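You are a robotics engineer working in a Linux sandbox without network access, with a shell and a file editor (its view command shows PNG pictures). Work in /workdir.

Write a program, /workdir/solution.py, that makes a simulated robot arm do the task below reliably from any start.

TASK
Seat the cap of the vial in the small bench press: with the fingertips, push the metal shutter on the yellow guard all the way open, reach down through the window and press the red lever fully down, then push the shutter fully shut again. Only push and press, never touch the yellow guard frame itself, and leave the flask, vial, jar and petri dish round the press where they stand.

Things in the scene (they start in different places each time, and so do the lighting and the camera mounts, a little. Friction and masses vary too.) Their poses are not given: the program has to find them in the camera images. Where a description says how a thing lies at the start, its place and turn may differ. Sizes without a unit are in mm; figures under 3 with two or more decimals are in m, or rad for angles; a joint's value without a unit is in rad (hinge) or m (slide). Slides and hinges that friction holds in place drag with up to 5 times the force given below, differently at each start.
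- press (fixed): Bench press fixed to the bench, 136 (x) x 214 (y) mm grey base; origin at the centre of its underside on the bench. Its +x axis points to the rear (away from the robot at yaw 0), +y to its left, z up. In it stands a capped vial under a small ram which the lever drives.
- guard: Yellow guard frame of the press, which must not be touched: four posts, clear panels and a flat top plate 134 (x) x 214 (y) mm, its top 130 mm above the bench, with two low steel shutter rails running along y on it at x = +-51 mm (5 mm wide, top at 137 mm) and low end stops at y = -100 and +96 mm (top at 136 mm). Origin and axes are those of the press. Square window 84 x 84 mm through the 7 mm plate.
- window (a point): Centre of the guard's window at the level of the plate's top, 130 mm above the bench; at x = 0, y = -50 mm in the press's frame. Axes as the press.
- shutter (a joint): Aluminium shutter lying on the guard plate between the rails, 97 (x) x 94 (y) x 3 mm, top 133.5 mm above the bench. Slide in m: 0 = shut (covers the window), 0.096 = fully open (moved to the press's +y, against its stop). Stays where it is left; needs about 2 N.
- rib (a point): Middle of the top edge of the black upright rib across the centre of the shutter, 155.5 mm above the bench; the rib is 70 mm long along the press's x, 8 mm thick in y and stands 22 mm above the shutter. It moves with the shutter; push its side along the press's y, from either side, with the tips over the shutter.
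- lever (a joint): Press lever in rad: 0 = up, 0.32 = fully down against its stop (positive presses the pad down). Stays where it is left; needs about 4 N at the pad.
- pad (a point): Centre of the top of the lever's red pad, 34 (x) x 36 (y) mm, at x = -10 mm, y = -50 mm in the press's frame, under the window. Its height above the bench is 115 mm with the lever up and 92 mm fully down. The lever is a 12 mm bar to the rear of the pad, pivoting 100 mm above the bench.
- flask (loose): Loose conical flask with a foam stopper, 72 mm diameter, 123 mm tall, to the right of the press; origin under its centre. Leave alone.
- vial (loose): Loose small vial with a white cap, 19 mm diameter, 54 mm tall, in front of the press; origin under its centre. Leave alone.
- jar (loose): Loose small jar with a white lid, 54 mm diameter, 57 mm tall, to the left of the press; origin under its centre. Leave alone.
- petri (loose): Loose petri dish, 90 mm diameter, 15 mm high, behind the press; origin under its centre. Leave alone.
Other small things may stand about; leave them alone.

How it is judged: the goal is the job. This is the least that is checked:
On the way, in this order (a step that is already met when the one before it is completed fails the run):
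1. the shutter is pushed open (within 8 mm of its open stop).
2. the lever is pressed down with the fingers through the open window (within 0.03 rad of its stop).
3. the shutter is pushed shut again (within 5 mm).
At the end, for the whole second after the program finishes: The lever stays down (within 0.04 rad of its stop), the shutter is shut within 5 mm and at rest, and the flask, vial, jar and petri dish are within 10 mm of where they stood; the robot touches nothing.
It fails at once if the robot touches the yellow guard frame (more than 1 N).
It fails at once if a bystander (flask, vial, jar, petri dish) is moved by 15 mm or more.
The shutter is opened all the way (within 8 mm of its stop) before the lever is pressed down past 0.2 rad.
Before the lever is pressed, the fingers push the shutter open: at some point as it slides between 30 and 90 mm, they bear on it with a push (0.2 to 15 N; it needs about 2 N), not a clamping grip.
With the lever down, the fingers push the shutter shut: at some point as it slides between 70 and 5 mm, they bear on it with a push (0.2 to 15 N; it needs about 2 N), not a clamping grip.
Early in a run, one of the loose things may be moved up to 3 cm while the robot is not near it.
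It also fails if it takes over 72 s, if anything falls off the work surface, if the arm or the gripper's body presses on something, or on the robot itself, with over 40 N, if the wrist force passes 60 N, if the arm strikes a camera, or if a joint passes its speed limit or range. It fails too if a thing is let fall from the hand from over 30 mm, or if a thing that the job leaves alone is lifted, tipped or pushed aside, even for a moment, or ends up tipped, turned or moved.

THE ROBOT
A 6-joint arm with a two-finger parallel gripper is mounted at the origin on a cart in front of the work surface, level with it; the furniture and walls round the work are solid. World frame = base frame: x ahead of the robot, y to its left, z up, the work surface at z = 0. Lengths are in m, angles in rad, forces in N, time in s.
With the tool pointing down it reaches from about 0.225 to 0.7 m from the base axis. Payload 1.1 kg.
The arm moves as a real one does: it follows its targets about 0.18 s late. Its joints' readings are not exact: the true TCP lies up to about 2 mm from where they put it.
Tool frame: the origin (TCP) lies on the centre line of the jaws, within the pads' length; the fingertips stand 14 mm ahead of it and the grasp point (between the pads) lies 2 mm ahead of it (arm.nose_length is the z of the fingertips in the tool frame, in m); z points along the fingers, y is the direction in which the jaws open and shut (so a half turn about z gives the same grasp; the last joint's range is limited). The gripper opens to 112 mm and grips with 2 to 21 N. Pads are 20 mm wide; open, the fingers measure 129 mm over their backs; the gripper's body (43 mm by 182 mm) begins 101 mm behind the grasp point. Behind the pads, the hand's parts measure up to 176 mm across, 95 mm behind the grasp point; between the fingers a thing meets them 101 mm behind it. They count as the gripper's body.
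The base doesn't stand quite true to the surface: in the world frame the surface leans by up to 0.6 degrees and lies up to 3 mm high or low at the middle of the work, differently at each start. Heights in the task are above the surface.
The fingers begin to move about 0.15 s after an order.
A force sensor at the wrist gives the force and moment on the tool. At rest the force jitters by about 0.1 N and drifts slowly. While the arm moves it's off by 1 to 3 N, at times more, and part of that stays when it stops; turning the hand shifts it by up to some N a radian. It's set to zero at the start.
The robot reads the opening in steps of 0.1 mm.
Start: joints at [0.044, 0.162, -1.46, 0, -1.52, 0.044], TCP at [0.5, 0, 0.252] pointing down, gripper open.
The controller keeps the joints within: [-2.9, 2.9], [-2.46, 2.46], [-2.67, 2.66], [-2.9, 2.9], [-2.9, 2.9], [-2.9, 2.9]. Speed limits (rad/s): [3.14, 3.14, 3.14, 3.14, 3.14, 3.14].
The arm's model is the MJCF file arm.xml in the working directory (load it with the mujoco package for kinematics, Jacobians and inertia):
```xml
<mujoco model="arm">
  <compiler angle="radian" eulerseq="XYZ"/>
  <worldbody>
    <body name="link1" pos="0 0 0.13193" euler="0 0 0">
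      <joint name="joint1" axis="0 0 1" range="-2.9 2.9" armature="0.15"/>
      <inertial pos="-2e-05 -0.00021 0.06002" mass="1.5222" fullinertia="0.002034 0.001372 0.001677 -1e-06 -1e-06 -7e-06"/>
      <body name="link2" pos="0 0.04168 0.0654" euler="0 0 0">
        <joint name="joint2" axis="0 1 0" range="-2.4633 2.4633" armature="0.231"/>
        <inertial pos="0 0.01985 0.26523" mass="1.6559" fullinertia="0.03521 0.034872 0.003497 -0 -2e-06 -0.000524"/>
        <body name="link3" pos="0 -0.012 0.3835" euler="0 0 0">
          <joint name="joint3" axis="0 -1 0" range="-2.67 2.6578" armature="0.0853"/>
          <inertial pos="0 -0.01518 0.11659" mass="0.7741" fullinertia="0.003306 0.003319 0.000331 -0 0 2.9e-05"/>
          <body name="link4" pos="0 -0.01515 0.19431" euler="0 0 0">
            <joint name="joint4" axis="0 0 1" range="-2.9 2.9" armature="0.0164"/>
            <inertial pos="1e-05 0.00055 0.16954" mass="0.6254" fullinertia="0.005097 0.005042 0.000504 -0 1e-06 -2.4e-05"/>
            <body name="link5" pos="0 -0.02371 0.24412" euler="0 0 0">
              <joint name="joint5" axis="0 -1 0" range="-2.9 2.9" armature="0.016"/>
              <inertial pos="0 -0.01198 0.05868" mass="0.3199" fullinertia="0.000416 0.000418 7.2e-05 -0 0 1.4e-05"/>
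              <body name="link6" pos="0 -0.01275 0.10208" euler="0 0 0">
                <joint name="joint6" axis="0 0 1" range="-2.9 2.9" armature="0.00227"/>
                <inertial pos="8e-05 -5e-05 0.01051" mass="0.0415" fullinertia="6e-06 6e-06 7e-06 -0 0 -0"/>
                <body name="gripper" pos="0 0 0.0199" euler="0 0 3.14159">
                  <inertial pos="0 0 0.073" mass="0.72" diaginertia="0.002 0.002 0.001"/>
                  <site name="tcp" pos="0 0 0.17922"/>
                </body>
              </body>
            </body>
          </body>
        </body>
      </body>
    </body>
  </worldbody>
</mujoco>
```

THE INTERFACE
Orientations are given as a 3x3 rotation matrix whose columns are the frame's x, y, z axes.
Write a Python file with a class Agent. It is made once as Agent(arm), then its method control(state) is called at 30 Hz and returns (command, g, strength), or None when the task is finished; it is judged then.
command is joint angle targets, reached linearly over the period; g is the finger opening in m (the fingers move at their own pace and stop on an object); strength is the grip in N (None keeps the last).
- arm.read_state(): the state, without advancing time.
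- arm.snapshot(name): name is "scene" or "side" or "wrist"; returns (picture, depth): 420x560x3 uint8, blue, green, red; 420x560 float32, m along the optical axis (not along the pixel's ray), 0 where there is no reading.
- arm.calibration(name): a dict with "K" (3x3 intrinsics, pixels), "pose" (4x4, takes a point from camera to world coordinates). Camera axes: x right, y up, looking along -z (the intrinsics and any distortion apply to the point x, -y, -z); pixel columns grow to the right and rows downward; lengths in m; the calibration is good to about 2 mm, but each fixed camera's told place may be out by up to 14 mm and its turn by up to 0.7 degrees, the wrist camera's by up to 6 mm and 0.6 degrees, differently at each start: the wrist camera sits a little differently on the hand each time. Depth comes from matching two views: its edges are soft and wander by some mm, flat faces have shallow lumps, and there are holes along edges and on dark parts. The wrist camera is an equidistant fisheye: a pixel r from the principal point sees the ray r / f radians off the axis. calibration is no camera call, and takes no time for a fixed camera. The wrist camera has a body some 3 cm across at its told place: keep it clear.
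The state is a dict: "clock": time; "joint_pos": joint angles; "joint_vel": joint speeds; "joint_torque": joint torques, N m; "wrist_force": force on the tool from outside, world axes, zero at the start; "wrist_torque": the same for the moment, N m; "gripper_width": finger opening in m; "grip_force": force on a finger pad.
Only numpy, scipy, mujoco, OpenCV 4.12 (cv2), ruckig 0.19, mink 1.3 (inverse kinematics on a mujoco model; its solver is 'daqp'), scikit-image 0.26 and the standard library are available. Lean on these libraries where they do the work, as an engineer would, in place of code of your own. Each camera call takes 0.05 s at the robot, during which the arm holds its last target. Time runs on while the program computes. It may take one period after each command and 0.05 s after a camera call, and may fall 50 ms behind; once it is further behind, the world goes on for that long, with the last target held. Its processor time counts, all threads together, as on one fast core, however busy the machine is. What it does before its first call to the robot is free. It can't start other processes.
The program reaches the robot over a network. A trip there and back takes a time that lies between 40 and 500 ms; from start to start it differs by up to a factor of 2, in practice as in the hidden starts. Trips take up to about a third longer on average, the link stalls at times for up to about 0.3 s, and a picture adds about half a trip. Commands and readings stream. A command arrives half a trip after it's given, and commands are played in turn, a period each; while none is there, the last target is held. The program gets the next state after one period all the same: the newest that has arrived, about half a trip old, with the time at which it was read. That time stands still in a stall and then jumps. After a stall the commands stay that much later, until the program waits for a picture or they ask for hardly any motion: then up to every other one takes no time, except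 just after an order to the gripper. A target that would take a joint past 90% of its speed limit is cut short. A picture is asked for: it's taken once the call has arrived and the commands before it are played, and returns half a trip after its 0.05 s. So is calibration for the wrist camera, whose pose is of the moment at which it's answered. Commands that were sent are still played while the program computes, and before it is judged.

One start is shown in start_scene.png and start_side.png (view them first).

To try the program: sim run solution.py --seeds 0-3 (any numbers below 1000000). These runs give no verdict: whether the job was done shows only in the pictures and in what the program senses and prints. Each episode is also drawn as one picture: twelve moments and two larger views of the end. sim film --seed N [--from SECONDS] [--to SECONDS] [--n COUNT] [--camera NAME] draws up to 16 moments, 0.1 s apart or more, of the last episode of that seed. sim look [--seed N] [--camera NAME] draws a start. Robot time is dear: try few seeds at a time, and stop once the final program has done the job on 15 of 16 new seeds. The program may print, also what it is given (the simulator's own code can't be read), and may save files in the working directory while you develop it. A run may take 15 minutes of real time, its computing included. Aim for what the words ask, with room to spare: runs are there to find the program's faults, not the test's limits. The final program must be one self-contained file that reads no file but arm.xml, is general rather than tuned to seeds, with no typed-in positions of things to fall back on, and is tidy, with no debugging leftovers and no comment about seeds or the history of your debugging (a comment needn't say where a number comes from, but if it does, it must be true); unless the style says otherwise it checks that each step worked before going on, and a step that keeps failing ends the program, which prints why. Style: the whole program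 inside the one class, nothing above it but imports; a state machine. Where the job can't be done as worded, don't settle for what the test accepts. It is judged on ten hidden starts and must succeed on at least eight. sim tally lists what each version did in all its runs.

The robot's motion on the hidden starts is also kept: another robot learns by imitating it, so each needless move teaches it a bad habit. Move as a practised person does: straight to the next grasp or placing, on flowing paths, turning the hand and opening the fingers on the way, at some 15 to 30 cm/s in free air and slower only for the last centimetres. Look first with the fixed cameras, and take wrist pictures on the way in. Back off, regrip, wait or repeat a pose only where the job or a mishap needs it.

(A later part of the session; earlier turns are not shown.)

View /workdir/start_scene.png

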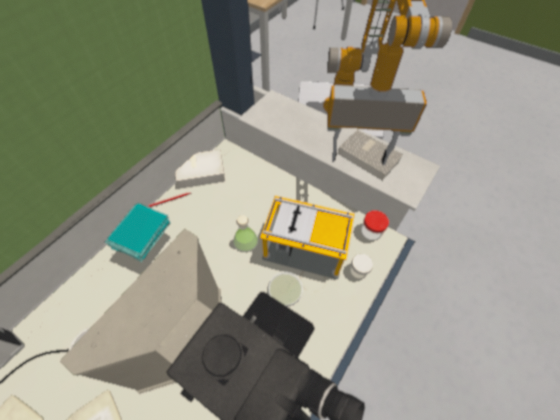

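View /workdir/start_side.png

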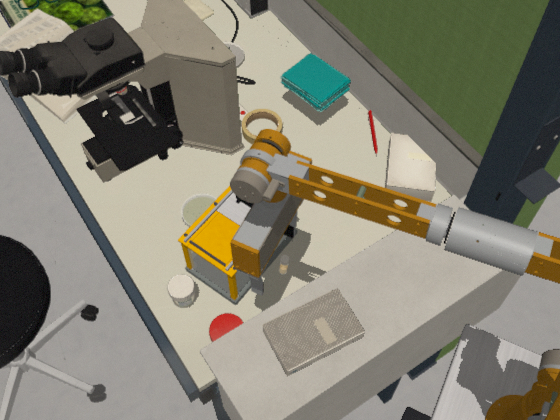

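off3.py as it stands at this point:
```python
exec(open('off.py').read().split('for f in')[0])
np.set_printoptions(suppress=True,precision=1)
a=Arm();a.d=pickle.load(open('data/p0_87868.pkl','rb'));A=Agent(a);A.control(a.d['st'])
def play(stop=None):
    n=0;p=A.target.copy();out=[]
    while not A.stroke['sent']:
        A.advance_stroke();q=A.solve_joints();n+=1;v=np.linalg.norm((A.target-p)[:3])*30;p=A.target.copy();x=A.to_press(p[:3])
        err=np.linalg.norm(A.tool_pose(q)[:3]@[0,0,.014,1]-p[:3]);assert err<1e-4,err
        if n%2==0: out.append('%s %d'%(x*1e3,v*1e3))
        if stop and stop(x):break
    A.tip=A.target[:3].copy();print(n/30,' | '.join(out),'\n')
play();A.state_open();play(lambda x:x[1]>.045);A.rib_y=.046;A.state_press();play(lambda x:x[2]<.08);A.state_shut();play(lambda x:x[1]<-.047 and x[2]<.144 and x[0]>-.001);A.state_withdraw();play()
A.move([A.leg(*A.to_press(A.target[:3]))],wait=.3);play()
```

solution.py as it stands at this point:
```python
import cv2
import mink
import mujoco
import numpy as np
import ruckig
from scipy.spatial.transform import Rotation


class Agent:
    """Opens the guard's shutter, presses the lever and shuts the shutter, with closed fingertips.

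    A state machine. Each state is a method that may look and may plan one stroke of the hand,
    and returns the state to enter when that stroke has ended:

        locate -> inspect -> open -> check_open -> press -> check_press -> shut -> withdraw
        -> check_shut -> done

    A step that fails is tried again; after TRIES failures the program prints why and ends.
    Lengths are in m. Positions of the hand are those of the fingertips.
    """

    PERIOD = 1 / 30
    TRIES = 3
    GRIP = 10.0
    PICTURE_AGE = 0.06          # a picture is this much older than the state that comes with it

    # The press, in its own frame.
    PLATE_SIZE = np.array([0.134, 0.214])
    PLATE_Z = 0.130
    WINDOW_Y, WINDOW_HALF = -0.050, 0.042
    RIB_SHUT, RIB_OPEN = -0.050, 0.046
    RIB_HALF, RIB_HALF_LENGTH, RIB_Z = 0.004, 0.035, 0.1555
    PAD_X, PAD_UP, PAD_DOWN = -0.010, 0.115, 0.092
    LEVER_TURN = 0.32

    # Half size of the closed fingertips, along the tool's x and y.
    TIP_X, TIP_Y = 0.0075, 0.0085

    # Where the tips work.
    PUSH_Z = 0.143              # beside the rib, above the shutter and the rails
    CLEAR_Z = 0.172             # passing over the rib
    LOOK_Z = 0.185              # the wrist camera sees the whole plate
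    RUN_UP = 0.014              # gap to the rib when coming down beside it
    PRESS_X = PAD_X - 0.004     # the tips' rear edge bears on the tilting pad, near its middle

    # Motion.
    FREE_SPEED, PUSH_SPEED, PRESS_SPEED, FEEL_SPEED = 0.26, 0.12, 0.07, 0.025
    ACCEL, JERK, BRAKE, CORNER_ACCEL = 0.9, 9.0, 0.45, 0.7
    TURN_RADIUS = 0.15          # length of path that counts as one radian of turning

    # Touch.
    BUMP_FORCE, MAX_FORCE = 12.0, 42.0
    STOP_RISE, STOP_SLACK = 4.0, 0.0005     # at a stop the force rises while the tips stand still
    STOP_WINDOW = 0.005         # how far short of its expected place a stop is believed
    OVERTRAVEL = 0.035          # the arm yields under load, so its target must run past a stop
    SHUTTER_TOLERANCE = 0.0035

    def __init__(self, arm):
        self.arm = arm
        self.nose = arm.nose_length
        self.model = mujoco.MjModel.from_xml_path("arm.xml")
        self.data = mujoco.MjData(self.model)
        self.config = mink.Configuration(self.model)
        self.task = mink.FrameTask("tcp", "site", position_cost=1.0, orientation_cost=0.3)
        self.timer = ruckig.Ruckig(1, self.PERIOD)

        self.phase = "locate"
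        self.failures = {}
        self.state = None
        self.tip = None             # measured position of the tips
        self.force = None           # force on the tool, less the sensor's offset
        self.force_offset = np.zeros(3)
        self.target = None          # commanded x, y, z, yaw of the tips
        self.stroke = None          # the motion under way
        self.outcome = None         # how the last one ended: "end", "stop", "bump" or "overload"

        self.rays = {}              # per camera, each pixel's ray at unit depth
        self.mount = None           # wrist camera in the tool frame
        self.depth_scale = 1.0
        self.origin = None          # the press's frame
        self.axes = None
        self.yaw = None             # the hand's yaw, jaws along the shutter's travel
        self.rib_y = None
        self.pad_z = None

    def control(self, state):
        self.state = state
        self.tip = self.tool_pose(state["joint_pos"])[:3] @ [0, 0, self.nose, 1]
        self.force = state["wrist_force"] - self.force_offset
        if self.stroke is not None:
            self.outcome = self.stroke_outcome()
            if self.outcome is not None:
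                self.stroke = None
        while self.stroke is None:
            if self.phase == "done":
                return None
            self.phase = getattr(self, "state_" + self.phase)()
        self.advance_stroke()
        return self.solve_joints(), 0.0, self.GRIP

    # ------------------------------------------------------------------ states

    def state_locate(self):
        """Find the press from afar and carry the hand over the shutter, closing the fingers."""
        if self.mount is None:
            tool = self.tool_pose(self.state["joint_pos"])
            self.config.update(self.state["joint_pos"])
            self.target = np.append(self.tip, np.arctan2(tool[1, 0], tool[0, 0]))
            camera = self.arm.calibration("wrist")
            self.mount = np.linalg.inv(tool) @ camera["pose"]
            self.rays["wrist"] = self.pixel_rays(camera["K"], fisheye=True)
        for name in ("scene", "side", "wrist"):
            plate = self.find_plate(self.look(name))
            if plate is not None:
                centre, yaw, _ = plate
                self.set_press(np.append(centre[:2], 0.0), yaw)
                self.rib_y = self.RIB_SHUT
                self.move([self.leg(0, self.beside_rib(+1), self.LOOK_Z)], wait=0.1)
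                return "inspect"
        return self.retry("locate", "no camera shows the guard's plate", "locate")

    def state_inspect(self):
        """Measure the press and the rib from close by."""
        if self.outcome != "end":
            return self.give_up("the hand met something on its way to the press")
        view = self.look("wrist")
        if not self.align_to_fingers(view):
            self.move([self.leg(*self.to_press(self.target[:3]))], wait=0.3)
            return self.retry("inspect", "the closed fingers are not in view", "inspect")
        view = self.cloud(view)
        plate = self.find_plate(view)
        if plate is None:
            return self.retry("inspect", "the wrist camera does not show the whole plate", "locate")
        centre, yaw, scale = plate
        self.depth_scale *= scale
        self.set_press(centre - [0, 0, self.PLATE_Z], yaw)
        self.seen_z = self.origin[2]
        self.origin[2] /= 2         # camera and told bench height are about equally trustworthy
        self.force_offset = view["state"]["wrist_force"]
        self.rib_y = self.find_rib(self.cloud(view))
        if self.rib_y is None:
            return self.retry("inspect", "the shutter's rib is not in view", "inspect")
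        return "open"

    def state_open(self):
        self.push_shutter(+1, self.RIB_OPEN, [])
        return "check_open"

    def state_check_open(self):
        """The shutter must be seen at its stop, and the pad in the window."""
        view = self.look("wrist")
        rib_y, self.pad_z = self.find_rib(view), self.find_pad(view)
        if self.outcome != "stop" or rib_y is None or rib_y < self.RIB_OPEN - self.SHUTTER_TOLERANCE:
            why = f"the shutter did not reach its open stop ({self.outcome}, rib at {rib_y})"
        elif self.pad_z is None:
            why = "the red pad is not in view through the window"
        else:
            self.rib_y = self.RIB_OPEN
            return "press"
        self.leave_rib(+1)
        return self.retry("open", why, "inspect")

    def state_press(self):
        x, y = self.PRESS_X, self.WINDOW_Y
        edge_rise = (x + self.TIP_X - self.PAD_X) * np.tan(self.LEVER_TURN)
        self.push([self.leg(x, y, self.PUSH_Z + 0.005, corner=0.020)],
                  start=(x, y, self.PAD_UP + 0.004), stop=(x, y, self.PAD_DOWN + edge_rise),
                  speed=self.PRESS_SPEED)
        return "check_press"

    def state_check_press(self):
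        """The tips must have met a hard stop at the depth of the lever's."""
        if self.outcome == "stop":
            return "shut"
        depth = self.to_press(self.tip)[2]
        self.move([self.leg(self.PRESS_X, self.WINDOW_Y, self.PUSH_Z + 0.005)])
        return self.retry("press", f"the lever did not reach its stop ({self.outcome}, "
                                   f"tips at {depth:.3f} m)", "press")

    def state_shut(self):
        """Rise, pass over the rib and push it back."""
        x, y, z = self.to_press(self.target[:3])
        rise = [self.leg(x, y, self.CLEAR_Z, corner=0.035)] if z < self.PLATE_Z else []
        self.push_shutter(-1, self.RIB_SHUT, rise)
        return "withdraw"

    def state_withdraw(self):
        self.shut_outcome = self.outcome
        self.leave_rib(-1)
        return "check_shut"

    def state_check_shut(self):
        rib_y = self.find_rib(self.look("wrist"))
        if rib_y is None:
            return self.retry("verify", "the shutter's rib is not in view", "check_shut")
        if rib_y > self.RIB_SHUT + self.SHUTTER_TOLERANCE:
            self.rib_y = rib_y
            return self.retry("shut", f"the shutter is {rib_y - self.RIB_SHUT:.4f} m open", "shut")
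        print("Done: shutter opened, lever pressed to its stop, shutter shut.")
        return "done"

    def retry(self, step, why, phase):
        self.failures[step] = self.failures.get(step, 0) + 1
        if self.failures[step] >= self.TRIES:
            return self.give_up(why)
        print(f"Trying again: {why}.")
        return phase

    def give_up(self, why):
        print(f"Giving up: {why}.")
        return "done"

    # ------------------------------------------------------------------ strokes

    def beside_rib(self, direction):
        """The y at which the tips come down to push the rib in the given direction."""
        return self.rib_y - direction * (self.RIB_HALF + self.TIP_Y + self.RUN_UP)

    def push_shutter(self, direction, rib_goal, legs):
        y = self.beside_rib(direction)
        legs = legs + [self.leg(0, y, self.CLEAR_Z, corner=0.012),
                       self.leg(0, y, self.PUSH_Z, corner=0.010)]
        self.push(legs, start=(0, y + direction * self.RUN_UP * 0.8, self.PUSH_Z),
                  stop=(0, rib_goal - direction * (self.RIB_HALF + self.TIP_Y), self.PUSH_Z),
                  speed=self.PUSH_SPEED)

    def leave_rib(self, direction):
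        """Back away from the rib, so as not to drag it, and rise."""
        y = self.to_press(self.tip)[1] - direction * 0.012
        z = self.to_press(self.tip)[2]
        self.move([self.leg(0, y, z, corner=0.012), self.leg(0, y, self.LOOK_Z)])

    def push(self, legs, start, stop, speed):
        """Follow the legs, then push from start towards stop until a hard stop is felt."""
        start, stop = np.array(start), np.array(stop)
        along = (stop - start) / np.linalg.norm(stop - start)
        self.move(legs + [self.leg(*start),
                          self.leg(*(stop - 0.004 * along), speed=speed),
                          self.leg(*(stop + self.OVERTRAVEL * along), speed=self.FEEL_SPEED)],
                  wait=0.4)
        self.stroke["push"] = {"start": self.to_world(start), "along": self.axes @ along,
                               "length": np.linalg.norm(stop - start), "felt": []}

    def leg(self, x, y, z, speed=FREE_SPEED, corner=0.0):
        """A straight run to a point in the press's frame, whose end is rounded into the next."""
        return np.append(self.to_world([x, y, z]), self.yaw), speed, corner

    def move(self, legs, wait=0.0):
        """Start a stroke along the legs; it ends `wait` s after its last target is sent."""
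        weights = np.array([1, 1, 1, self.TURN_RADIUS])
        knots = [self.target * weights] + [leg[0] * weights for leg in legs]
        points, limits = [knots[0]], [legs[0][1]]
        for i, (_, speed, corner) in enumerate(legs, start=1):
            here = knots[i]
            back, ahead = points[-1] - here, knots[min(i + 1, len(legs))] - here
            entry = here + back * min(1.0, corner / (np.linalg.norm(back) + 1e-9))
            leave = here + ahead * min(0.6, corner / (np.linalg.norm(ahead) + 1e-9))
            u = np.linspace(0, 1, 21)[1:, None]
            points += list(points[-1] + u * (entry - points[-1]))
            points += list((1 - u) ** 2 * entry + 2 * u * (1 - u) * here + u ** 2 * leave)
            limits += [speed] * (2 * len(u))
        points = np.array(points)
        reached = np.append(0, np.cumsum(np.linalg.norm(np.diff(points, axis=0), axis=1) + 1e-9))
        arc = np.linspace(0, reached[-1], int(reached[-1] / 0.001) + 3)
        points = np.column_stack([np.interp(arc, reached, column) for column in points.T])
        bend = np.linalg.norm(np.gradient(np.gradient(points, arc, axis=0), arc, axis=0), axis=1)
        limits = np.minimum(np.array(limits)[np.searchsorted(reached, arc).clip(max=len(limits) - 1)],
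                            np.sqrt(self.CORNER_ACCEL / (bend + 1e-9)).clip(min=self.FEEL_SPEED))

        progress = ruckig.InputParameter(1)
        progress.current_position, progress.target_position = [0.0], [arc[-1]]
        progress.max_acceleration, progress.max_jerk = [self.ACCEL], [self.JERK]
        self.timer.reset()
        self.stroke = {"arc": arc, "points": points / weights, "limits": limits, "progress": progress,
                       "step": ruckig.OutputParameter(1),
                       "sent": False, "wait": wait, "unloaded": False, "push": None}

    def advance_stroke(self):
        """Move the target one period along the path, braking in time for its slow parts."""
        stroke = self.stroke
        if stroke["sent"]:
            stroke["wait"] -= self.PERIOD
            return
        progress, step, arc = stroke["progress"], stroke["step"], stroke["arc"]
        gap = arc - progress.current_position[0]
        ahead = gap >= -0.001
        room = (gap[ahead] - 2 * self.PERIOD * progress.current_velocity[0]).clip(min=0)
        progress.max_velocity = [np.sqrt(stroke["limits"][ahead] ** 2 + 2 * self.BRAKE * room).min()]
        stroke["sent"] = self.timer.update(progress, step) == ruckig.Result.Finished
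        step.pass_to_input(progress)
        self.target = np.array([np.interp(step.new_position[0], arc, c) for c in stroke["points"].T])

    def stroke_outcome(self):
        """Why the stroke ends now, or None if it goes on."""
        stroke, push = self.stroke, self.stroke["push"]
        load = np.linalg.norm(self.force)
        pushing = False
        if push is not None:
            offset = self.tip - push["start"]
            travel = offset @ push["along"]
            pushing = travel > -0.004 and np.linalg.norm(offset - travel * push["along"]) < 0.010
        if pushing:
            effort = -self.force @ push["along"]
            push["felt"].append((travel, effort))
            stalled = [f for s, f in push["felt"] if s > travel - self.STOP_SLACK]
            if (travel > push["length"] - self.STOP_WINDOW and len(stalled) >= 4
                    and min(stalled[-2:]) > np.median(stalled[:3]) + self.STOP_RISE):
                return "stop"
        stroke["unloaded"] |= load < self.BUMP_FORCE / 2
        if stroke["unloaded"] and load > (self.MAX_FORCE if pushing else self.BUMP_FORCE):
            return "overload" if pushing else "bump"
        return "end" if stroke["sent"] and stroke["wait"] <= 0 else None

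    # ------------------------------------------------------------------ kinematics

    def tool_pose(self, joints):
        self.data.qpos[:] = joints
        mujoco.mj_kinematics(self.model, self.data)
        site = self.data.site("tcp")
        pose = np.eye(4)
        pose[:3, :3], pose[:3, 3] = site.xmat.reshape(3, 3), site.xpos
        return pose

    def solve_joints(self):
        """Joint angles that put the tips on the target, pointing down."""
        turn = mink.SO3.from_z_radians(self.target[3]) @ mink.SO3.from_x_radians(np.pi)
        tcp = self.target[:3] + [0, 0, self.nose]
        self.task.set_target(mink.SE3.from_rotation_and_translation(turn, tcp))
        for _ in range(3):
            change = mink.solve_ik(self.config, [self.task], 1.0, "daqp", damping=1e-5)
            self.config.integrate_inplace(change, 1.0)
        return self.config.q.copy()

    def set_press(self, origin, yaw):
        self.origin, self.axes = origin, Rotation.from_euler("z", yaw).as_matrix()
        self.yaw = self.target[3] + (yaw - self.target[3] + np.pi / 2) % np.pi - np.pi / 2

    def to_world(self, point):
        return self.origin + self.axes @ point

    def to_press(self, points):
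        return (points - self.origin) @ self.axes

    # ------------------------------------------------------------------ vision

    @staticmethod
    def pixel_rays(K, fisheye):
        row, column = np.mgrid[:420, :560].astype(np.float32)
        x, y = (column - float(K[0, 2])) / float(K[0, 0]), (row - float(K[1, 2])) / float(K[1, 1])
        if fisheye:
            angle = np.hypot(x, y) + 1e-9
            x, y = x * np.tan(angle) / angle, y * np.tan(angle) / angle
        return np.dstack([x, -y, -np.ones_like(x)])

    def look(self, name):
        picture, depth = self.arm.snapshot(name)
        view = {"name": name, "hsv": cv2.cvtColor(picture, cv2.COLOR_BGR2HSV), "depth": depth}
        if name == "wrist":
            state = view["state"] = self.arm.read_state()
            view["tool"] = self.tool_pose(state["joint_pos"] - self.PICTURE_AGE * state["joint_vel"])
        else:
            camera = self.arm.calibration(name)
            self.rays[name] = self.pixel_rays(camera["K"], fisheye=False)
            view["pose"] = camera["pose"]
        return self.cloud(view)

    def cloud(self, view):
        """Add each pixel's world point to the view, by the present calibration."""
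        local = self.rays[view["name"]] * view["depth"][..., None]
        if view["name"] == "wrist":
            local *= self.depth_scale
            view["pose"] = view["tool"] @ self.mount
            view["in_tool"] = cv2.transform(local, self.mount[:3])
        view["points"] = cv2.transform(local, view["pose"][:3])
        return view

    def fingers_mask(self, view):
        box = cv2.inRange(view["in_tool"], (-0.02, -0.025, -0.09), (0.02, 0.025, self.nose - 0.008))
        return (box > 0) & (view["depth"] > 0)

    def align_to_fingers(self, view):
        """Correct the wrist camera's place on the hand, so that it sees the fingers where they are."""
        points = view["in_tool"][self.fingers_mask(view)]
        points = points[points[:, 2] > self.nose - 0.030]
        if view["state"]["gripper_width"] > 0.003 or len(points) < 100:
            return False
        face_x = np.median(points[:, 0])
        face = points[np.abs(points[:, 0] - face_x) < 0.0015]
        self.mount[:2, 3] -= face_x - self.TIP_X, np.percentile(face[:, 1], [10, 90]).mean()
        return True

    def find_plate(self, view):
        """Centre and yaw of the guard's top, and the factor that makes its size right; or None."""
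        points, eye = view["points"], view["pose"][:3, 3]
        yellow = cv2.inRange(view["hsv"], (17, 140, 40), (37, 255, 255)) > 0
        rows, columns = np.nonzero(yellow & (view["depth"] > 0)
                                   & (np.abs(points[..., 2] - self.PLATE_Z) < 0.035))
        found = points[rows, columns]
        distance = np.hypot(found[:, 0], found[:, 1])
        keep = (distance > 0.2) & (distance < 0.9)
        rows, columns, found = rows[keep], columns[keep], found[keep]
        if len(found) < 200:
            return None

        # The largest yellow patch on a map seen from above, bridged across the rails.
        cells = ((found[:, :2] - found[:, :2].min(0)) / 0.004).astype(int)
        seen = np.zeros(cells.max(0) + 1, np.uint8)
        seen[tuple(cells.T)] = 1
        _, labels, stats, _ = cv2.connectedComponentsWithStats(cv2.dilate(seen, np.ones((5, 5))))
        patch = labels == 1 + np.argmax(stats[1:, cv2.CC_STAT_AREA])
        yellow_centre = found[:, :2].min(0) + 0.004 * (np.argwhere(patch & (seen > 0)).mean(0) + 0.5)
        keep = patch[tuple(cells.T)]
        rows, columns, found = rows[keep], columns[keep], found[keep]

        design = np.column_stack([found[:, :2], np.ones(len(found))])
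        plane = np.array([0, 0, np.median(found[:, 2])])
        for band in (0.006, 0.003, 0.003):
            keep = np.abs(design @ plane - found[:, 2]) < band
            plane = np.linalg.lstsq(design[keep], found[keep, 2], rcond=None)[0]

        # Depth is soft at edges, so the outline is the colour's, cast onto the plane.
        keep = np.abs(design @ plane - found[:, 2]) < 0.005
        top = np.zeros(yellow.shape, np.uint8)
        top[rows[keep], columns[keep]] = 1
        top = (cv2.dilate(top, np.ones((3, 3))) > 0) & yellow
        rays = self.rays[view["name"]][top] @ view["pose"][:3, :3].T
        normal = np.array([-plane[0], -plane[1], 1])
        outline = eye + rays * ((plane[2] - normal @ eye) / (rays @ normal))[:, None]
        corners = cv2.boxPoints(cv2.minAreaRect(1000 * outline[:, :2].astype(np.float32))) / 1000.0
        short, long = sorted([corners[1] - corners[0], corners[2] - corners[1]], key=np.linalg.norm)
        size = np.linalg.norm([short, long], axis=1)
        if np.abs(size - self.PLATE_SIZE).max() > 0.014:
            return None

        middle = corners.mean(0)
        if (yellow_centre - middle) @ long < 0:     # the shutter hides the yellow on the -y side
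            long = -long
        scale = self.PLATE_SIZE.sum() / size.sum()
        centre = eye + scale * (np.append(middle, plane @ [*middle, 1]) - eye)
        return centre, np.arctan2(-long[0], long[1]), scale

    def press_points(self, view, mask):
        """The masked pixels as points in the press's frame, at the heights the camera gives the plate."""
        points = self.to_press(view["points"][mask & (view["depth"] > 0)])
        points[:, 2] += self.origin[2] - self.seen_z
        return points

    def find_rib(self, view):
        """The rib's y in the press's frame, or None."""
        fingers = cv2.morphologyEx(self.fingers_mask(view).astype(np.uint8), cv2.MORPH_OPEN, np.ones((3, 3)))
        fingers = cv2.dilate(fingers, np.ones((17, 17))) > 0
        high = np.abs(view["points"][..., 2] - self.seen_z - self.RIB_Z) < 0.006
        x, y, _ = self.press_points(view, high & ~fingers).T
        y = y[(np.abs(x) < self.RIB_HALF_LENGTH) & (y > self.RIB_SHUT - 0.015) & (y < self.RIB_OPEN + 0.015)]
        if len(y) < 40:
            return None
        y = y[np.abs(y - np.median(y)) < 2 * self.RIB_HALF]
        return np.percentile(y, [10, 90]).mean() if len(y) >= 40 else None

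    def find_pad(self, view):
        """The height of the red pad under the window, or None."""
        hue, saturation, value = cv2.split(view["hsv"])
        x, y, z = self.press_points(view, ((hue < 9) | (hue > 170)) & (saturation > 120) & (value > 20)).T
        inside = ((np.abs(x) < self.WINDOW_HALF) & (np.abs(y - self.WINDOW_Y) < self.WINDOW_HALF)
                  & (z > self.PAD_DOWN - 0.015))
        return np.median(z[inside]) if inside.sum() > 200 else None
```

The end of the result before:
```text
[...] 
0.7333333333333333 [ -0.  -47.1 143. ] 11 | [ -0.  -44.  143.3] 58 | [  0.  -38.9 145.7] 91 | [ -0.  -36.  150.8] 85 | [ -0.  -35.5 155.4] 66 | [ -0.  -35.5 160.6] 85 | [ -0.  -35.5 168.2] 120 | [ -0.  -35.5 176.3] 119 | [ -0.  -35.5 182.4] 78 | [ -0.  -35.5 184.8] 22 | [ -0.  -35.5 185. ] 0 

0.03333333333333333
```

```bash
cd /workdir; python - <<'E'
s=open('solution.py').read()
a=s.index('        bend = np.linalg.norm(np.gradient');b=s.index('    def stroke_outcome')
s=s[:a]+'''
        # The fastest speeds that respect each leg, the bends and the acceleration limit.
        heading = gaussian_filter1d(np.gradient(points, arc, axis=0), 2, axis=0, mode="nearest")
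        bend = np.linalg.norm(np.gradient(heading, arc, axis=0), axis=1)
        limits = np.minimum(np.interp(arc, reached, limits), np.sqrt(self.ACCEL / (bend + 1e-9)))
        limits[[0, -1]] = 0
        speed = np.sqrt((limits ** 2 + 2 * self.ACCEL * np.abs(arc[:, None] - arc)).min(axis=1))
        times = np.append(0, np.cumsum(2 * np.diff(arc) / (speed[1:] + speed[:-1])))
        ticks = np.arange(-self.PERIOD, times[-1] + 2 * self.PERIOD + wait, self.PERIOD)
        progress = gaussian_filter1d(np.interp(ticks, times, arc), 1.2, mode="nearest")
        progress[-1] = arc[-1]
        targets = np.column_stack([np.interp(progress, arc, column) for column in points.T]) / weights
        self.stroke = {"targets": list(targets), "unloaded": False, "push": None}

'''+s[b:]
s=s.replace('''return "end" if stroke["sent"] and stroke["wait"] <= 0 else None''','''return None if stroke["targets"] else "end"''')
s=s.replace("self.advance_stroke()",'self.target = self.stroke["targets"].pop(0)')
s=s.replace("import ruckig\n","from scipy.ndimage import gaussian_filter1d\n").replace("        self.timer = ruckig.Ruckig(1, self.PERIOD)\n","")
s=s.replace("    ACCEL, JERK, BRAKE, CORNER_ACCEL = 0.9, 9.0, 0.45, 0.7\n","    ACCEL = 0.7\n")
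s=s.replace("self.leg(0, y, self.CLEAR_Z, corner=0.012)","self.leg(0, y, self.CLEAR_Z, corner=0.018)")
s=s.replace("it ends `wait` s after its last target is sent","its last target is held for `wait` s")
open('solution.py','w').write(s)
E
sed -i "s/while not A.stroke\['sent'\]/while A.stroke['targets']/; s/A.advance_stroke()/A.target=A.stroke['targets'].pop(0)/" off3.py; python off3.py; cat solution.py dbg_tail.py > dbg.py
```

```text
1.4 [-102.2   91.8  233.6] 17 | [-100.8   89.4  233. ] 52 | [-97.9  84.7 231.6] 96 | [-93.5  77.6 229.5] 139 | [-87.8  68.  226.8] 182 | [-80.6  56.3 223.4] 220 | [-72.7  43.3 219.6] 237 | [-64.7  30.1 215.8] 239 | [-56.7  16.8 212. ] 239 | [-48.6   3.5 208.1] 239 | [-40.6  -9.7 204.3] 239 | [-32.5 -23.  200.5] 239 | [-24.5 -36.1 196.7] 236 | [-17.1 -48.4 193.1] 215 | [-10.8 -58.7 190.2] 175 | [ -6.  -66.6 187.9] 132 | [ -2.7 -72.1 186.3] 89 | [ -0.8 -75.2 185.4] 45 | [ -0.1 -76.3 185.1] 12 | [ -0.  -76.5 185. ] 1 | [ -0.  -76.5 185. ] 0 

2.0 [ -0.  -76.5 184.7] 7 | [ -0.  -76.5 182.8] 36 | [ -0.  -76.5 178.2] 81 | [ -0.  -76.5 170.5] 126 | [  0.  -76.5 160.7] 149 | [ -0.  -76.5 151.9] 123 | [  0.  -75.  145.9] 85 | [  0.  -70.7 143.1] 80 | [ -0. -64. 143.] 108 | [  0. -56. 143.] 121 | [  0. -48. 143.] 120 | [  0. -40. 143.] 120 | [ -0. -32. 143.] 119 | [  0. -24. 143.] 119 | [ -0. -16. 143.] 119 | [ -0.  -8. 143.] 119 | [ -0.  -0. 143.] 119 | [ -0.   8. 143.] 119 | [ -0.  16. 143.] 119 | [ -0.   23.4 143. ] 108 | [  0.   28.9 143. ] 72 | [ -0.   31.9 143. ] 37 | [  0.   33.8 143. ] 25 | [  0.   35.4 143. ] 25 | [ -0.   37.1 143. ] 24 | [ -0.   38.8 143. ] 24 | [  0.   40.4 143. ] 24 | [  0.   42.1 143. ] 24 | [ -0.   43.8 143. ] 24 | [ -0.   45.4 143. ] 24 

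1.9 [ -0.   45.1 143. ] 7 | [ -0.3  43.3 143.1] 36 | [ -1.   38.7 143.4] 81 | [ -2.1  31.  143.8] 128 | [ -3.7  20.3 144.3] 174 | [ -5.7   6.5 145. ] 218 | [ -8.   -8.9 145.8] 234 | [-10.  -22.9 146.6] 202 | [-11.6 -33.9 147. ] 156 | [-12.8 -42.  145.3] 116 | [-13.6 -47.2 141. ] 100 | [-14.  -49.7 134.3] 113 | [-14.  -50.  126.1] 123 | [-14.  -50.  119.2] 94 | [-14.  -50.  114.1] 72 | [-14.  -50.  109.4] 70 | [-14.  -50.  104.8] 69 | [-14.  -50.  100.2] 67 | [-14.  -50.   96.4] 51 | [-14.  -50.   94.1] 30 | [-14.  -50.   92.4] 25 | [-14.  -50.   90.7] 25 | [-14.  -50.   89.1] 24 | [-14.  -50.   87.4] 24 | [-14.  -50.   85.7] 24 | [-14.  -50.   84.1] 24 | [-14.  -50.   82.4] 24 | [-14.  -50.   80.7] 24 

2.933333333333333 [-14.  -50.   80.2] 7 | [-14.  -50.   82.1] 36 | [-14.  -50.   86.7] 81 | [-14.  -50.   94.4] 128 | [-14.  -50.  105.3] 174 | [-14.  -50.  119.1] 216 | [-14.  -50.  134.1] 222 | [-13.9 -49.1 147.2] 186 | [-13.5 -45.8 157.1] 150 | [-12.9 -40.1 164.4] 137 | [-11.9 -31.9 169.2] 147 | [-10.7 -20.9 171.7] 180 | [ -9.1  -6.8 172. ] 224 | [ -7.2   9.6 172. ] 253 | [ -5.3  26.4 172. ] 249 | [ -3.6  41.3 172. ] 214 | [ -2.2  53.2 172. ] 168 | [ -1.2  62.2 171. ] 126 | [ -0.5  68.2 167.4] 102 | [ -0.1  71.6 161.3] 108 | [  0.   72.5 153.6] 117 | [ -0.   71.6 147. ] 92 | [  0.   68.  143.4] 77 | [ -0.   61.8 143. ] 101 | [  0.  54. 143.] 120 | [  0.  46. 143.] 120 | [  0.  38. 143.] 120 | [  0.  30. 143.] 119 | [  0.  22. 143.] 119 | [  0.  14. 143.] 119 | [  0.   6. 143.] 119 | [ -0.  -2. 143.] 119 | [  0. -10. 143.] 119 | [ -0. -18. 143.] 119 | [ -0.  -25.7 143. ] 112 | [ -0.  -31.8 143. ] 82 | [  0.  -35.3 143. ] 43 | [ -0.  -37.3 143. ] 26 | [ -0. -39. 143.] 25 | [  0.  -40.6 143. ] 25 | [ -0.  -42.3 143. ] 24 | [  0. -44. 143.] 24 | [  0.  -45.6 143. ] 24 | [ -0.  -47.3 143. ] 24 

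0.7 [ -0. -47. 143.] 7 | [ -0.  -45.1 143.1] 35 | [  0.  -41.1 144.1] 70 | [ -0.  -37.  147.7] 85 | [ -0.  -35.3 154.2] 109 | [ -0.  -35.3 163.3] 142 | [ -0.  -35.3 172.7] 135 | [ -0.  -35.3 179.6] 93 | [ -0.  -35.3 183.5] 46 | [ -0.  -35.3 184.8] 12 

0.43333333333333335 [ -0.  -35.3 185. ] 0 | [ -0.  -35.3 185. ] 0 | [ -0.  -35.3 185. ] 0 | [ -0.  -35.3 185. ] 0 | [ -0.  -35.3 185. ] 0 | [ -0.  -35.3 185. ] 0
```

```bash
cd /workdir; sim run dbg.py --seeds 0-1
```

```text
seed 0: ran (11.55 s)
  peaks (forces smoothed over 0.04 s; joint_speed as a share of its limit): {'wrist_N': 27.2, 'joint_speed': 0.17}
  printed:
     plate scene (array([ 569.4, -140.5,  146.3]), np.float32(-25.7), np.float64(0.9961))
    0.00 locate None tip [-125.7   97.7  235.5] F [0. 0. 0.] cpu 0.092
     plate wrist (array([ 568.9, -140.4,  132.8]), np.float32(-26.1), np.float64(1.0158))
     rib -49.9
    1.61 inspect end tip [ -2.9 -73.8 184.3] F [0.2 0.6 0.4] cpu 0.116
     rib 45.9
     pad 113.5
    4.08 check_open stop tip [ -0.2  33.4 144. ] F [ -3.2 -12.7   6. ] cpu 0.049
    6.06 check_press stop tip [-15.  -49.   93.2] F [-10.3  -1.5  16.5] cpu 0.006
    9.23 withdraw stop tip [  0.3 -37.8 141.6] F [ 1.9 12.1 -2.7] cpu 0.006
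     rib -49.7
    Done: shutter opened, lever pressed to its stop, shutter shut.
    10.06 check_shut end tip [ 1.000e-01 -2.950e+01  1.646e+02] F [-0.2  1.1 -0.2] cpu 0.033
     mount [  69.7    7.4 -160.3] file 5688
seed 1: ran (11.97 s)
  peaks (forces smoothed over 0.04 s; joint_speed as a share of its limit): {'wrist_N': 27.79, 'joint_speed': 0.16}
  printed:
     plate scene (array([ 526.1, -215.2,  116.7]), np.float32(-5.0), np.float64(1.0064))
    0.00 locate None tip [-45.7 212.9 236.7] F [0. 0. 0.] cpu 0.090
     plate wrist (array([ 518.5, -213.4,  129.6]), np.float32(-6.5), np.float64(1.0074))
     rib -31.9
    1.90 inspect end tip [  7.8 -72.2 186.3] F [0.3 0.  0.6] cpu 0.101
     rib 46.2
     pad 113.7
    4.37 check_open stop tip [ -0.5  34.  143.8] F [ -0.5 -13.1  -1. ] cpu 0.047
    6.42 check_press stop tip [-14.9 -49.2  92.7] F [-9.8  3.9 16.7] cpu 0.005
    9.65 withdraw stop tip [ -0.3 -37.1 144.3] F [-3.  12.5  7.7] cpu 0.003
     rib -49.1
    Done: shutter opened, lever pressed to its stop, shutter shut.
    10.49 check_shut end tip [ -2.2 -28.  167.5] F [ 1.1 -0.5 -0.3] cpu 0.032
     mount [  69.5   13.1 -160.3] file 5184
seed 0 drawn, picture: /workdir/pics/film_12_0.png
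seed 1 drawn, picture: /workdir/pics/film_12_1.png
2 run
```

View /workdir/pics/film_12_1.png

```bash
cd /workdir; cat > lg.py <<'E'
import sys,pickle,numpy as np
np.set_printoptions(suppress=True,precision=1,linewidth=200,formatter={'float':lambda x:'%6.1f'%x})
d=pickle.load(open('data/d%s.pkl'%sys.argv[1],'rb'));o,R=d['o'],d['axes'];k=int(sys.argv[2]) if len(sys.argv)>2 else 2
for i,(ph,st,t,tip,F) in enumerate(d['log']):
    if i%k==0 and ph!='inspect': print('%-11s %.2f'%(ph,st['clock']),(t[:3]-o)@R*1e3,(tip-o)@R*1e3,F@R,'%.1f %.1f'%(st['grip_force'],st['gripper_width']*1e3))
E
python lg.py 5184
```

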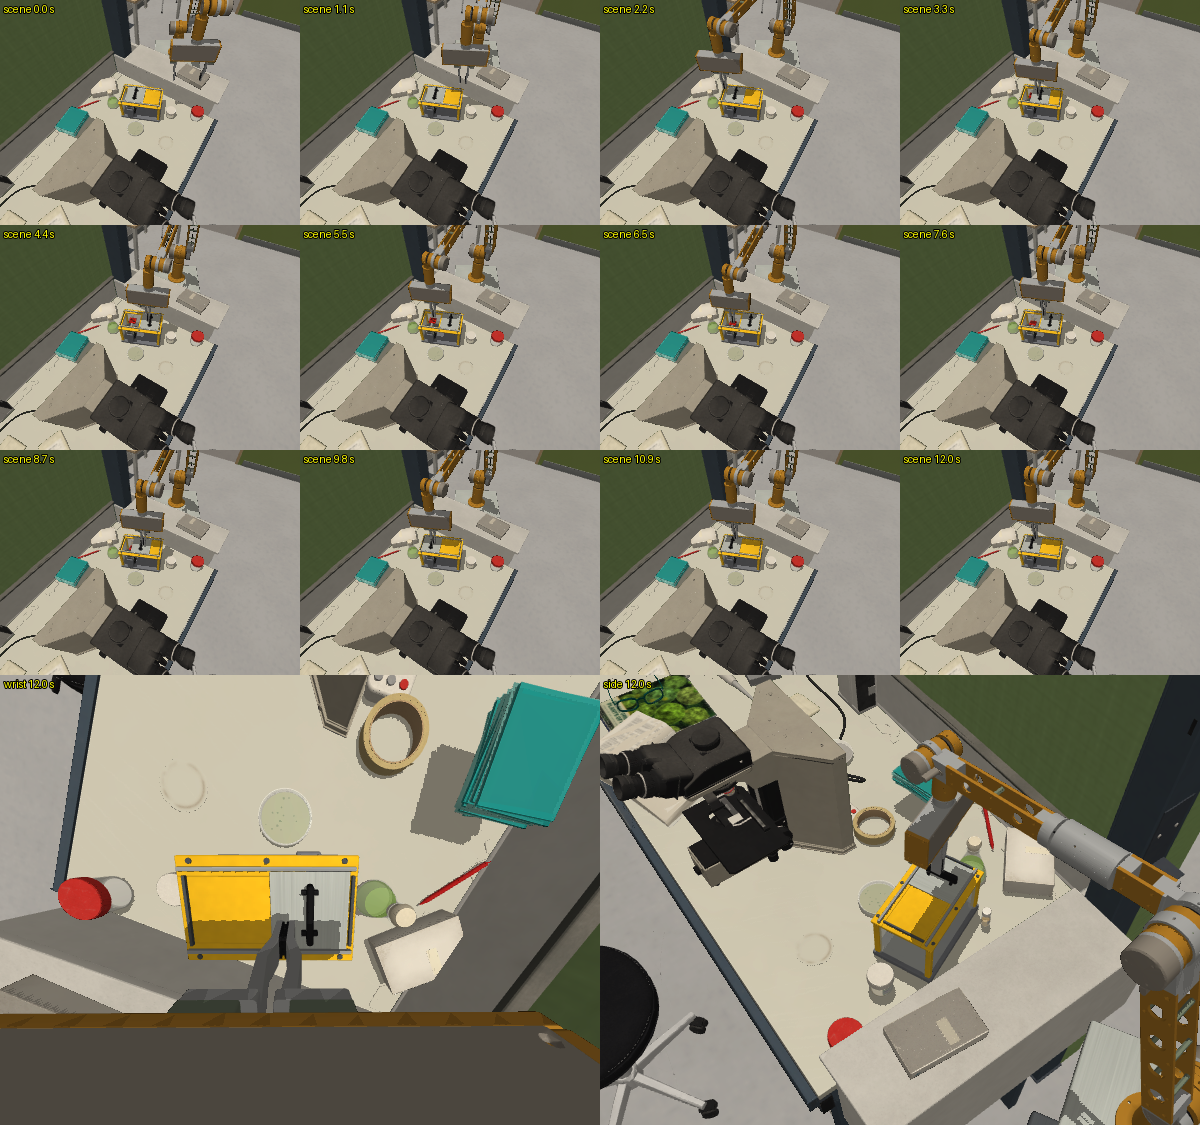

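```text
check_open  1.90 [   9.8  -77.3  185.1] [   7.8  -72.2  186.3] [   0.3    0.0    0.6] 0.0 0.5
check_open  2.13 [   9.5  -76.7  184.7] [   9.7  -76.9  185.4] [   0.1    0.2    0.0] 0.0 0.5
check_open  2.20 [   8.3  -74.3  183.1] [   9.4  -76.7  185.4] [   0.5    0.2   -0.3] 0.0 0.5
check_open  2.26 [   5.9  -69.8  179.8] [   8.8  -76.5  185.4] [   0.6    0.4    0.1] 0.0 0.5
check_open  2.33 [   3.0  -64.2  174.0] [   8.9  -76.6  185.4] [   0.3   -0.1    0.3] 0.0 0.5
check_open  2.40 [   0.9  -60.1  166.0] [  10.5  -76.7  184.3] [   0.3   -0.6    1.0] 0.0 0.5
check_open  2.46 [   0.0  -58.5  156.9] [   9.5  -74.6  181.8] [   0.2   -0.2    0.1] 0.0 0.5
check_open  2.52 [  -0.0  -58.1  149.2] [   6.7  -70.3  177.9] [  -0.1    0.5    1.1] 0.0 0.5
check_open  2.60 [  -0.0  -55.6  144.3] [   3.0  -64.9  171.6] [  -1.2    0.9    0.9] 0.0 0.5
check_open  2.67 [  -0.0  -50.3  143.0] [   1.9  -61.1  164.5] [   0.1    0.2    1.2] 0.0 0.5
check_open  2.73 [  -0.0  -43.0  143.0] [   1.5  -57.9  157.1] [   0.0   -0.4    0.5] 0.0 0.5
check_open  2.79 [   0.0  -35.0  143.0] [   1.2  -55.5  151.4] [   0.2    0.2    0.6] 0.0 0.5
check_open  2.87 [   0.0  -27.0  143.0] [   0.0  -53.5  146.4] [   0.3    0.5   -0.5] 0.0 0.5
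check_open  2.93 [   0.0  -19.0  143.0] [  -1.0  -51.0  144.4] [  -0.7   -1.6    0.5] 0.0 0.5
check_open  3.00 [  -0.0  -11.0  143.0] [  -0.6  -44.1  143.7] [  -0.6   -0.4   -0.1] 0.0 0.5
check_open  3.07 [  -0.0   -3.0  143.0] [  -0.5  -42.1  143.8] [  -2.1   -7.4   -0.3] 2.8 0.5
check_open  3.12 [   0.0    5.0  143.0] [  -0.5  -36.4  143.8] [  -1.1   -6.1    0.4] 2.8 0.5
check_open  3.19 [  -0.0   13.0  143.0] [  -0.5  -29.0  143.8] [  -0.5   -6.0   -1.2] 2.8 0.5
check_open  3.27 [  -0.0   20.8  143.0] [  -0.5  -20.3  143.8] [  -1.0   -5.4   -0.9] 2.8 0.5
check_open  3.33 [  -0.0   27.3  143.0] [  -0.5  -13.4  143.7] [  -1.5   -5.4   -0.7] 2.8 0.5
check_open  3.39 [  -0.0   31.1  143.0] [  -0.5   -5.4  143.7] [  -0.7   -6.2   -0.4] 2.8 0.5
check_open  3.47 [   0.0   33.2  143.0] [  -0.5    3.5  143.7] [  -0.9   -5.5   -0.1] 2.8 0.5
check_open  3.53 [  -0.0   34.9  143.0] [  -0.5   10.9  143.7] [  -2.5   -5.6   -0.6] 2.8 0.5
check_open  3.60 [   0.0   36.6  143.0] [  -0.5   16.8  143.7] [  -0.7   -5.3   -1.4] 2.7 0.5
check_open  3.66 [   0.0   38.2  143.0] [  -0.5   20.7  143.7] [  -0.9   -5.4   -1.0] 2.7 0.5
check_open  3.73 [  -0.0   39.9  143.0] [  -0.5   23.8  143.7] [  -0.2   -5.0   -0.9] 2.7 0.5
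check_open  3.79 [  -0.0   41.6  143.0] [  -0.5   26.2  143.7] [  -0.3   -5.1   -0.4] 2.7 0.5
check_open  3.87 [  -0.0   43.2  143.0] [  -0.5   28.5  143.7] [  -0.9   -5.3   -0.8] 2.7 0.5
check_open  3.92 [  -0.0   44.9  143.0] [  -0.5   30.0  143.7] [  -1.0   -5.6   -0.8] 2.7 0.5
check_open  4.00 [  -0.0   46.6  143.0] [  -0.5   32.0  143.7] [  -0.8   -5.3   -0.5] 2.7 0.5
check_open  4.06 [   0.0   48.2  143.0] [  -0.5   33.4  143.7] [  -0.3   -5.0   -0.3] 2.7 0.5
check_open  4.13 [   0.0   49.9  143.0] [  -0.5   33.9  143.7] [  -1.0   -8.0   -0.7] 4.0 0.5
check_open  4.19 [  -0.0   51.6  143.0] [  -0.5   34.0  143.7] [  -1.4   -9.4   -0.5] 4.6 0.5
check_open  4.26 [  -0.0   53.2  143.0] [  -0.5   34.0  143.7] [  -1.0  -10.9   -0.9] 5.3 0.5
check_open  4.33 [  -0.0   54.9  143.0] [  -0.5   34.0  143.8] [  -0.7  -12.2   -1.1] 6.1 0.5
check_press 4.56 [  -0.0   54.6  143.0] [  -0.5   34.0  143.8] [  -0.1  -16.2   -2.0] 8.1 0.5
check_press 4.62 [  -0.3   52.8  143.1] [  -0.5   34.0  143.9] [   0.1  -16.6   -2.1] 8.2 0.5
check_press 4.69 [  -0.9   48.2  143.3] [  -0.5   34.0  143.9] [   0.1  -16.7   -2.2] 8.2 0.5
check_press 4.76 [  -1.9   40.5  143.7] [  -0.5   34.0  143.9] [   0.3  -16.6   -2.2] 8.2 0.5
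check_press 4.83 [  -3.4   29.7  144.2] [  -0.5   34.0  143.9] [   0.3  -16.3   -2.4] 8.2 0.5
check_press 4.88 [  -5.2   15.9  144.9] [  -0.5   34.0  143.8] [   1.0  -12.6   -2.1] 6.2 0.5
check_press 4.95 [  -7.3   -0.1  145.6] [  -0.5   33.9  143.8] [   2.0   -7.4   -0.7] 3.5 0.5
check_press 5.02 [  -9.4  -15.5  146.4] [  -1.0   33.9  143.7] [   1.8   -1.9   -0.2] 0.9 0.5
check_press 5.09 [ -11.1  -28.3  147.0] [  -5.6   30.4  144.4] [  -1.6    3.0    0.3] 0.0 0.5
check_press 5.15 [ -12.4  -38.0  146.6] [  -6.0   20.1  145.3] [   0.6   -0.7    0.5] 0.0 0.5
check_press 5.22 [ -13.3  -44.7  143.6] [  -7.8    4.9  146.4] [   0.4    1.1    0.2] 0.0 0.5
check_press 5.28 [ -13.8  -48.7  138.2] [  -9.5   -6.9  147.0] [  -0.3   -0.7   -0.7] 0.0 0.5
check_press 5.35 [ -14.0  -50.0  130.6] [ -11.4  -20.5  147.2] [   0.1   -1.3    0.3] 0.0 0.5
check_press 5.42 [ -14.0  -50.0  122.6] [ -13.0  -31.5  146.1] [   0.2   -0.4   -0.6] 0.0 0.5
check_press 5.48 [ -14.0  -50.0  116.7] [ -13.4  -38.8  143.0] [  -0.1   -0.3    0.2] 0.0 0.5
check_press 5.56 [ -14.0  -50.0  111.9] [ -12.1  -44.7  138.2] [   1.6   -0.3    0.9] 0.0 0.5
check_press 5.62 [ -14.0  -50.0  107.2] [ -10.8  -47.4  132.8] [  -0.0    0.4    0.1] 0.0 0.5
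check_press 5.68 [ -14.0  -50.0  102.6] [ -11.2  -48.7  125.8] [   0.4    0.1   -0.8] 0.0 0.5
check_press 5.76 [ -14.0  -50.0   98.2] [ -13.4  -48.8  118.6] [  -0.2    0.4   -0.4] 0.0 0.5
check_press 5.83 [ -14.0  -50.0   95.2] [ -13.9  -49.1  112.9] [   0.7    0.0    2.4] 2.0 0.5
check_press 5.89 [ -14.0  -50.0   93.3] [ -14.5  -49.1  109.4] [  -3.1    1.2    4.2] 2.2 0.5
check_press 5.96 [ -14.0  -50.0   91.6] [ -15.1  -49.1  104.6] [  -3.9    1.4    3.6] 2.3 0.5
check_press 6.03 [ -14.0  -50.0   89.9] [ -15.3  -49.1  100.0] [  -3.4    1.4    3.5] 2.2 0.5
check_press 6.08 [ -14.0  -50.0   88.3] [ -15.3  -49.1   96.8] [  -2.7    1.2    3.6] 2.1 0.5
check_press 6.16 [ -14.0  -50.0   86.6] [ -15.1  -49.1   93.7] [  -3.1    1.8    4.2] 3.2 0.5
check_press 6.22 [ -14.0  -50.0   84.9] [ -15.0  -49.2   93.4] [  -5.7    2.5    8.4] 4.7 0.5
check_press 6.29 [ -14.0  -50.0   83.3] [ -15.0  -49.2   93.0] [  -7.1    3.0   11.1] 6.4 0.5
check_press 6.36 [ -14.0  -50.0   81.6] [ -14.9  -49.2   92.8] [  -8.6    3.6   14.0] 8.1 0.5
withdraw    6.42 [ -14.0  -50.0   80.8] [ -14.9  -49.2   92.7] [  -9.8    3.9   16.7] 9.5 0.5
withdraw    6.49 [ -14.0  -50.0   81.7] [ -14.9  -49.2   92.6] [ -11.6    4.5   19.6] 11.2 0.5
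withdraw    6.56 [ -14.0  -50.0   84.9] [ -14.9  -49.2   92.5] [ -12.6    4.9   22.5] 12.7 0.5
withdraw    6.62 [ -14.0  -50.0   91.0] [ -14.8  -49.3   92.5] [ -13.5    5.8   23.9] 13.4 0.5
withdraw    6.68 [ -14.0  -50.0  100.4] [ -14.8  -49.3   92.5] [ -13.9    5.2   23.4] 13.3 0.5
withdraw    6.75 [ -14.0  -50.0  112.8] [ -14.8  -49.3   92.5] [ -13.2    5.3   21.9] 12.4 0.5
withdraw    6.83 [ -14.0  -50.0  127.5] [ -14.9  -49.2   92.8] [  -8.7    3.0   12.9] 7.5 0.5
withdraw    6.89 [ -14.0  -49.8  141.7] [ -15.1  -49.2   93.5] [  -2.1    1.2    1.4] 1.4 0.5
withdraw    6.95 [ -13.7  -47.5  153.1] [ -14.2  -49.2   97.1] [  -0.7    0.4   -1.3] 0.0 0.5
withdraw    7.02 [ -13.2  -42.9  161.5] [ -13.6  -49.5  107.3] [   0.1   -0.2   -0.6] 0.0 0.5
withdraw    7.08 [ -12.4  -35.9  167.4] [ -13.6  -49.8  120.0] [   0.1    0.2    0.6] 0.0 0.5
withdraw    7.16 [ -11.3  -26.2  170.9] [ -13.7  -50.0  133.9] [  -0.9    0.6    0.1] 0.0 0.5
withdraw    7.22 [  -9.8  -13.4  172.0] [ -13.2  -47.5  144.5] [   0.0   -1.0   -0.9] 0.0 0.5
withdraw    7.28 [  -8.0    2.1  172.0] [ -12.7  -43.5  152.2] [   0.6   -1.9   -0.4] 0.0 0.5
withdraw    7.36 [  -6.1   19.0  172.0] [ -11.7  -35.3  160.3] [  -1.3   -0.9    1.0] 0.0 0.5
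withdraw    7.42 [  -4.3   34.9  172.0] [ -10.7  -26.3  164.7] [   0.2   -0.9   -0.2] 0.0 0.5
withdraw    7.48 [  -2.8   48.3  172.0] [  -9.4  -13.6  169.0] [   0.5   -0.8    0.9] 0.0 0.5
withdraw    7.55 [  -1.6   58.5  171.8] [  -6.7    0.9  171.2] [  -0.2   -1.4    0.3] 0.0 0.5
withdraw    7.62 [  -0.8   65.9  169.3] [  -4.7   16.3  171.9] [  -0.5   -0.6   -0.8] 0.0 0.5
withdraw    7.69 [  -0.2   70.4  164.3] [  -3.0   33.7  172.2] [  -0.1   -1.5    0.3] 0.0 0.5
withdraw    7.76 [  -0.0   72.4  157.1] [  -1.1   48.7  172.1] [   0.9    0.1    1.8] 0.0 0.5
withdraw    7.82 [   0.0   72.3  149.7] [  -0.2   57.1  171.2] [  -0.8    0.1    1.9] 0.0 0.5
withdraw    7.88 [  -0.0   70.0  144.6] [   0.4   64.6  168.3] [   0.4    0.8    0.0] 0.0 0.5
withdraw    7.96 [  -0.0   64.9  143.0] [   0.5   69.4  163.2] [   0.7    0.9    0.4] 0.0 0.5
withdraw    8.02 [   0.0   57.6  143.0] [   0.6   71.1  158.8] [  -0.2    1.0    1.1] 0.0 0.5
withdraw    8.09 [   0.0   49.6  143.0] [   0.3   71.0  152.4] [  -0.1    0.5   -0.1] 0.0 0.5
withdraw    8.15 [   0.0   41.6  143.0] [   0.1   69.1  148.6] [   0.7   -0.0   -0.2] 0.0 0.5
withdraw    8.22 [   0.0   33.6  143.0] [   0.1   64.4  146.1] [   0.4    1.1   -1.0] 0.0 0.5
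withdraw    8.28 [   0.0   25.6  143.0] [  -0.3   58.6  144.3] [   0.2    4.0    5.1] 2.7 0.5
withdraw    8.36 [  -0.0   17.6  143.0] [  -0.3   53.7  144.2] [  -1.3    6.1    4.3] 2.9 0.5
withdraw    8.42 [   0.0    9.6  143.0] [  -0.3   47.3  144.3] [  -0.9    5.6    5.9] 2.8 0.5
withdraw    8.48 [  -0.0    1.6  143.0] [  -0.3   39.8  144.3] [  -1.0    6.2    4.2] 2.8 0.5
withdraw    8.56 [   0.0   -6.4  143.0] [  -0.3   31.0  144.3] [  -1.7    6.0    4.7] 2.8 0.5
withdraw    8.62 [  -0.0  -14.4  143.0] [  -0.3   24.1  144.3] [  -1.4    6.5    4.4] 2.8 0.5
withdraw    8.69 [   0.0  -22.3  143.0] [  -0.3   15.2  144.3] [  -1.6    5.4    4.5] 2.8 0.5
withdraw    8.75 [   0.0  -29.4  143.0] [  -0.3    8.2  144.3] [  -1.0    5.6    5.3] 2.8 0.5
withdraw    8.82 [  -0.0  -34.1  143.0] [  -0.3    0.2  144.3] [  -1.4    5.0    5.3] 2.8 0.5
withdraw    8.88 [  -0.0  -36.5  143.0] [  -0.3   -7.8  144.3] [  -1.8    4.9    5.2] 2.8 0.5
withdraw    8.95 [  -0.0  -38.2  143.0] [  -0.3  -15.3  144.3] [  -2.0    5.4    4.9] 2.8 0.5
withdraw    9.03 [   0.0  -39.9  143.0] [  -0.3  -22.5  144.3] [  -1.5    4.7    5.0] 2.8 0.5
withdraw    9.08 [   0.0  -41.5  143.0] [  -0.3  -26.5  144.3] [  -1.3    4.9    5.2] 2.7 0.5
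withdraw    9.15 [  -0.0  -43.2  143.0] [  -0.3  -29.9  144.3] [  -1.3    5.4    5.8] 2.7 0.5
withdraw    9.22 [  -0.0  -44.9  143.0] [  -0.3  -32.3  144.3] [  -1.1    5.4    5.7] 2.7 0.5
withdraw    9.28 [  -0.0  -46.5  143.0] [  -0.3  -34.4  144.3] [  -1.1    5.6    5.4] 2.7 0.5
withdraw    9.35 [  -0.0  -48.2  143.0] [  -0.3  -36.2  144.3] [  -1.6    5.0    5.4] 2.7 0.5
withdraw    9.42 [   0.0  -49.9  143.0] [  -0.3  -37.1  144.3] [  -1.5    7.8    5.7] 3.8 0.5
withdraw    9.49 [   0.0  -51.5  143.0] [  -0.3  -37.1  144.3] [  -2.1    9.6    6.3] 4.7 0.5
withdraw    9.56 [   0.0  -53.2  143.0] [  -0.3  -37.1  144.3] [  -2.2   10.9    7.2] 5.4 0.5
withdraw    9.62 [  -0.0  -54.9  143.0] [  -0.3  -37.1  144.3] [  -2.9   11.9    7.8] 6.1 0.5
check_shut  9.68 [  -0.0  -54.5  143.0] [  -0.4  -37.1  144.3] [  -3.3   13.3    8.0] 6.7 0.5
check_shut  9.76 [  -0.0  -52.7  143.1] [  -0.4  -37.2  144.4] [  -3.9   14.8    8.8] 7.4 0.5
check_shut  9.82 [  -0.0  -48.1  143.3] [  -0.4  -37.2  144.4] [  -4.3   15.9    9.2] 8.0 0.5
check_shut  9.89 [  -0.0  -40.8  143.6] [  -0.4  -37.2  144.4] [  -4.3   15.9    9.3] 8.1 0.5
check_shut  9.96 [  -0.0  -33.2  144.4] [  -0.4  -37.2  144.4] [  -4.6   15.9    9.3] 8.0 0.5
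check_shut  10.02 [   0.0  -27.9  147.5] [  -0.4  -37.1  144.4] [  -5.1   13.8    8.3] 6.8 0.5
check_shut  10.09 [   0.0  -25.4  153.4] [  -0.3  -37.1  144.3] [  -3.4    7.5    6.1] 3.7 0.5
check_shut  10.16 [  -0.0  -25.1  161.9] [   0.2  -37.0  143.9] [  -0.9    0.9    1.2] 0.5 0.5
check_shut  10.22 [  -0.0  -25.1  171.3] [   1.7  -35.9  143.9] [   0.7   -0.2   -0.2] 0.0 0.5
check_shut  10.28 [  -0.0  -25.1  178.7] [   0.4  -33.9  146.3] [   1.3   -0.7    0.1] 0.0 0.5
check_shut  10.36 [  -0.0  -25.1  183.1] [  -3.0  -30.8  151.1] [   1.0   -0.2   -0.2] 0.0 0.5
check_shut  10.42 [  -0.0  -25.1  184.7] [  -3.6  -29.1  157.6] [  -0.0   -0.1   -0.7] 0.0 0.5
done        10.49 [  -0.0  -25.1  185.0] [  -2.2  -28.0  167.5] [   1.1   -0.5   -0.3] 0.0 0.5
```

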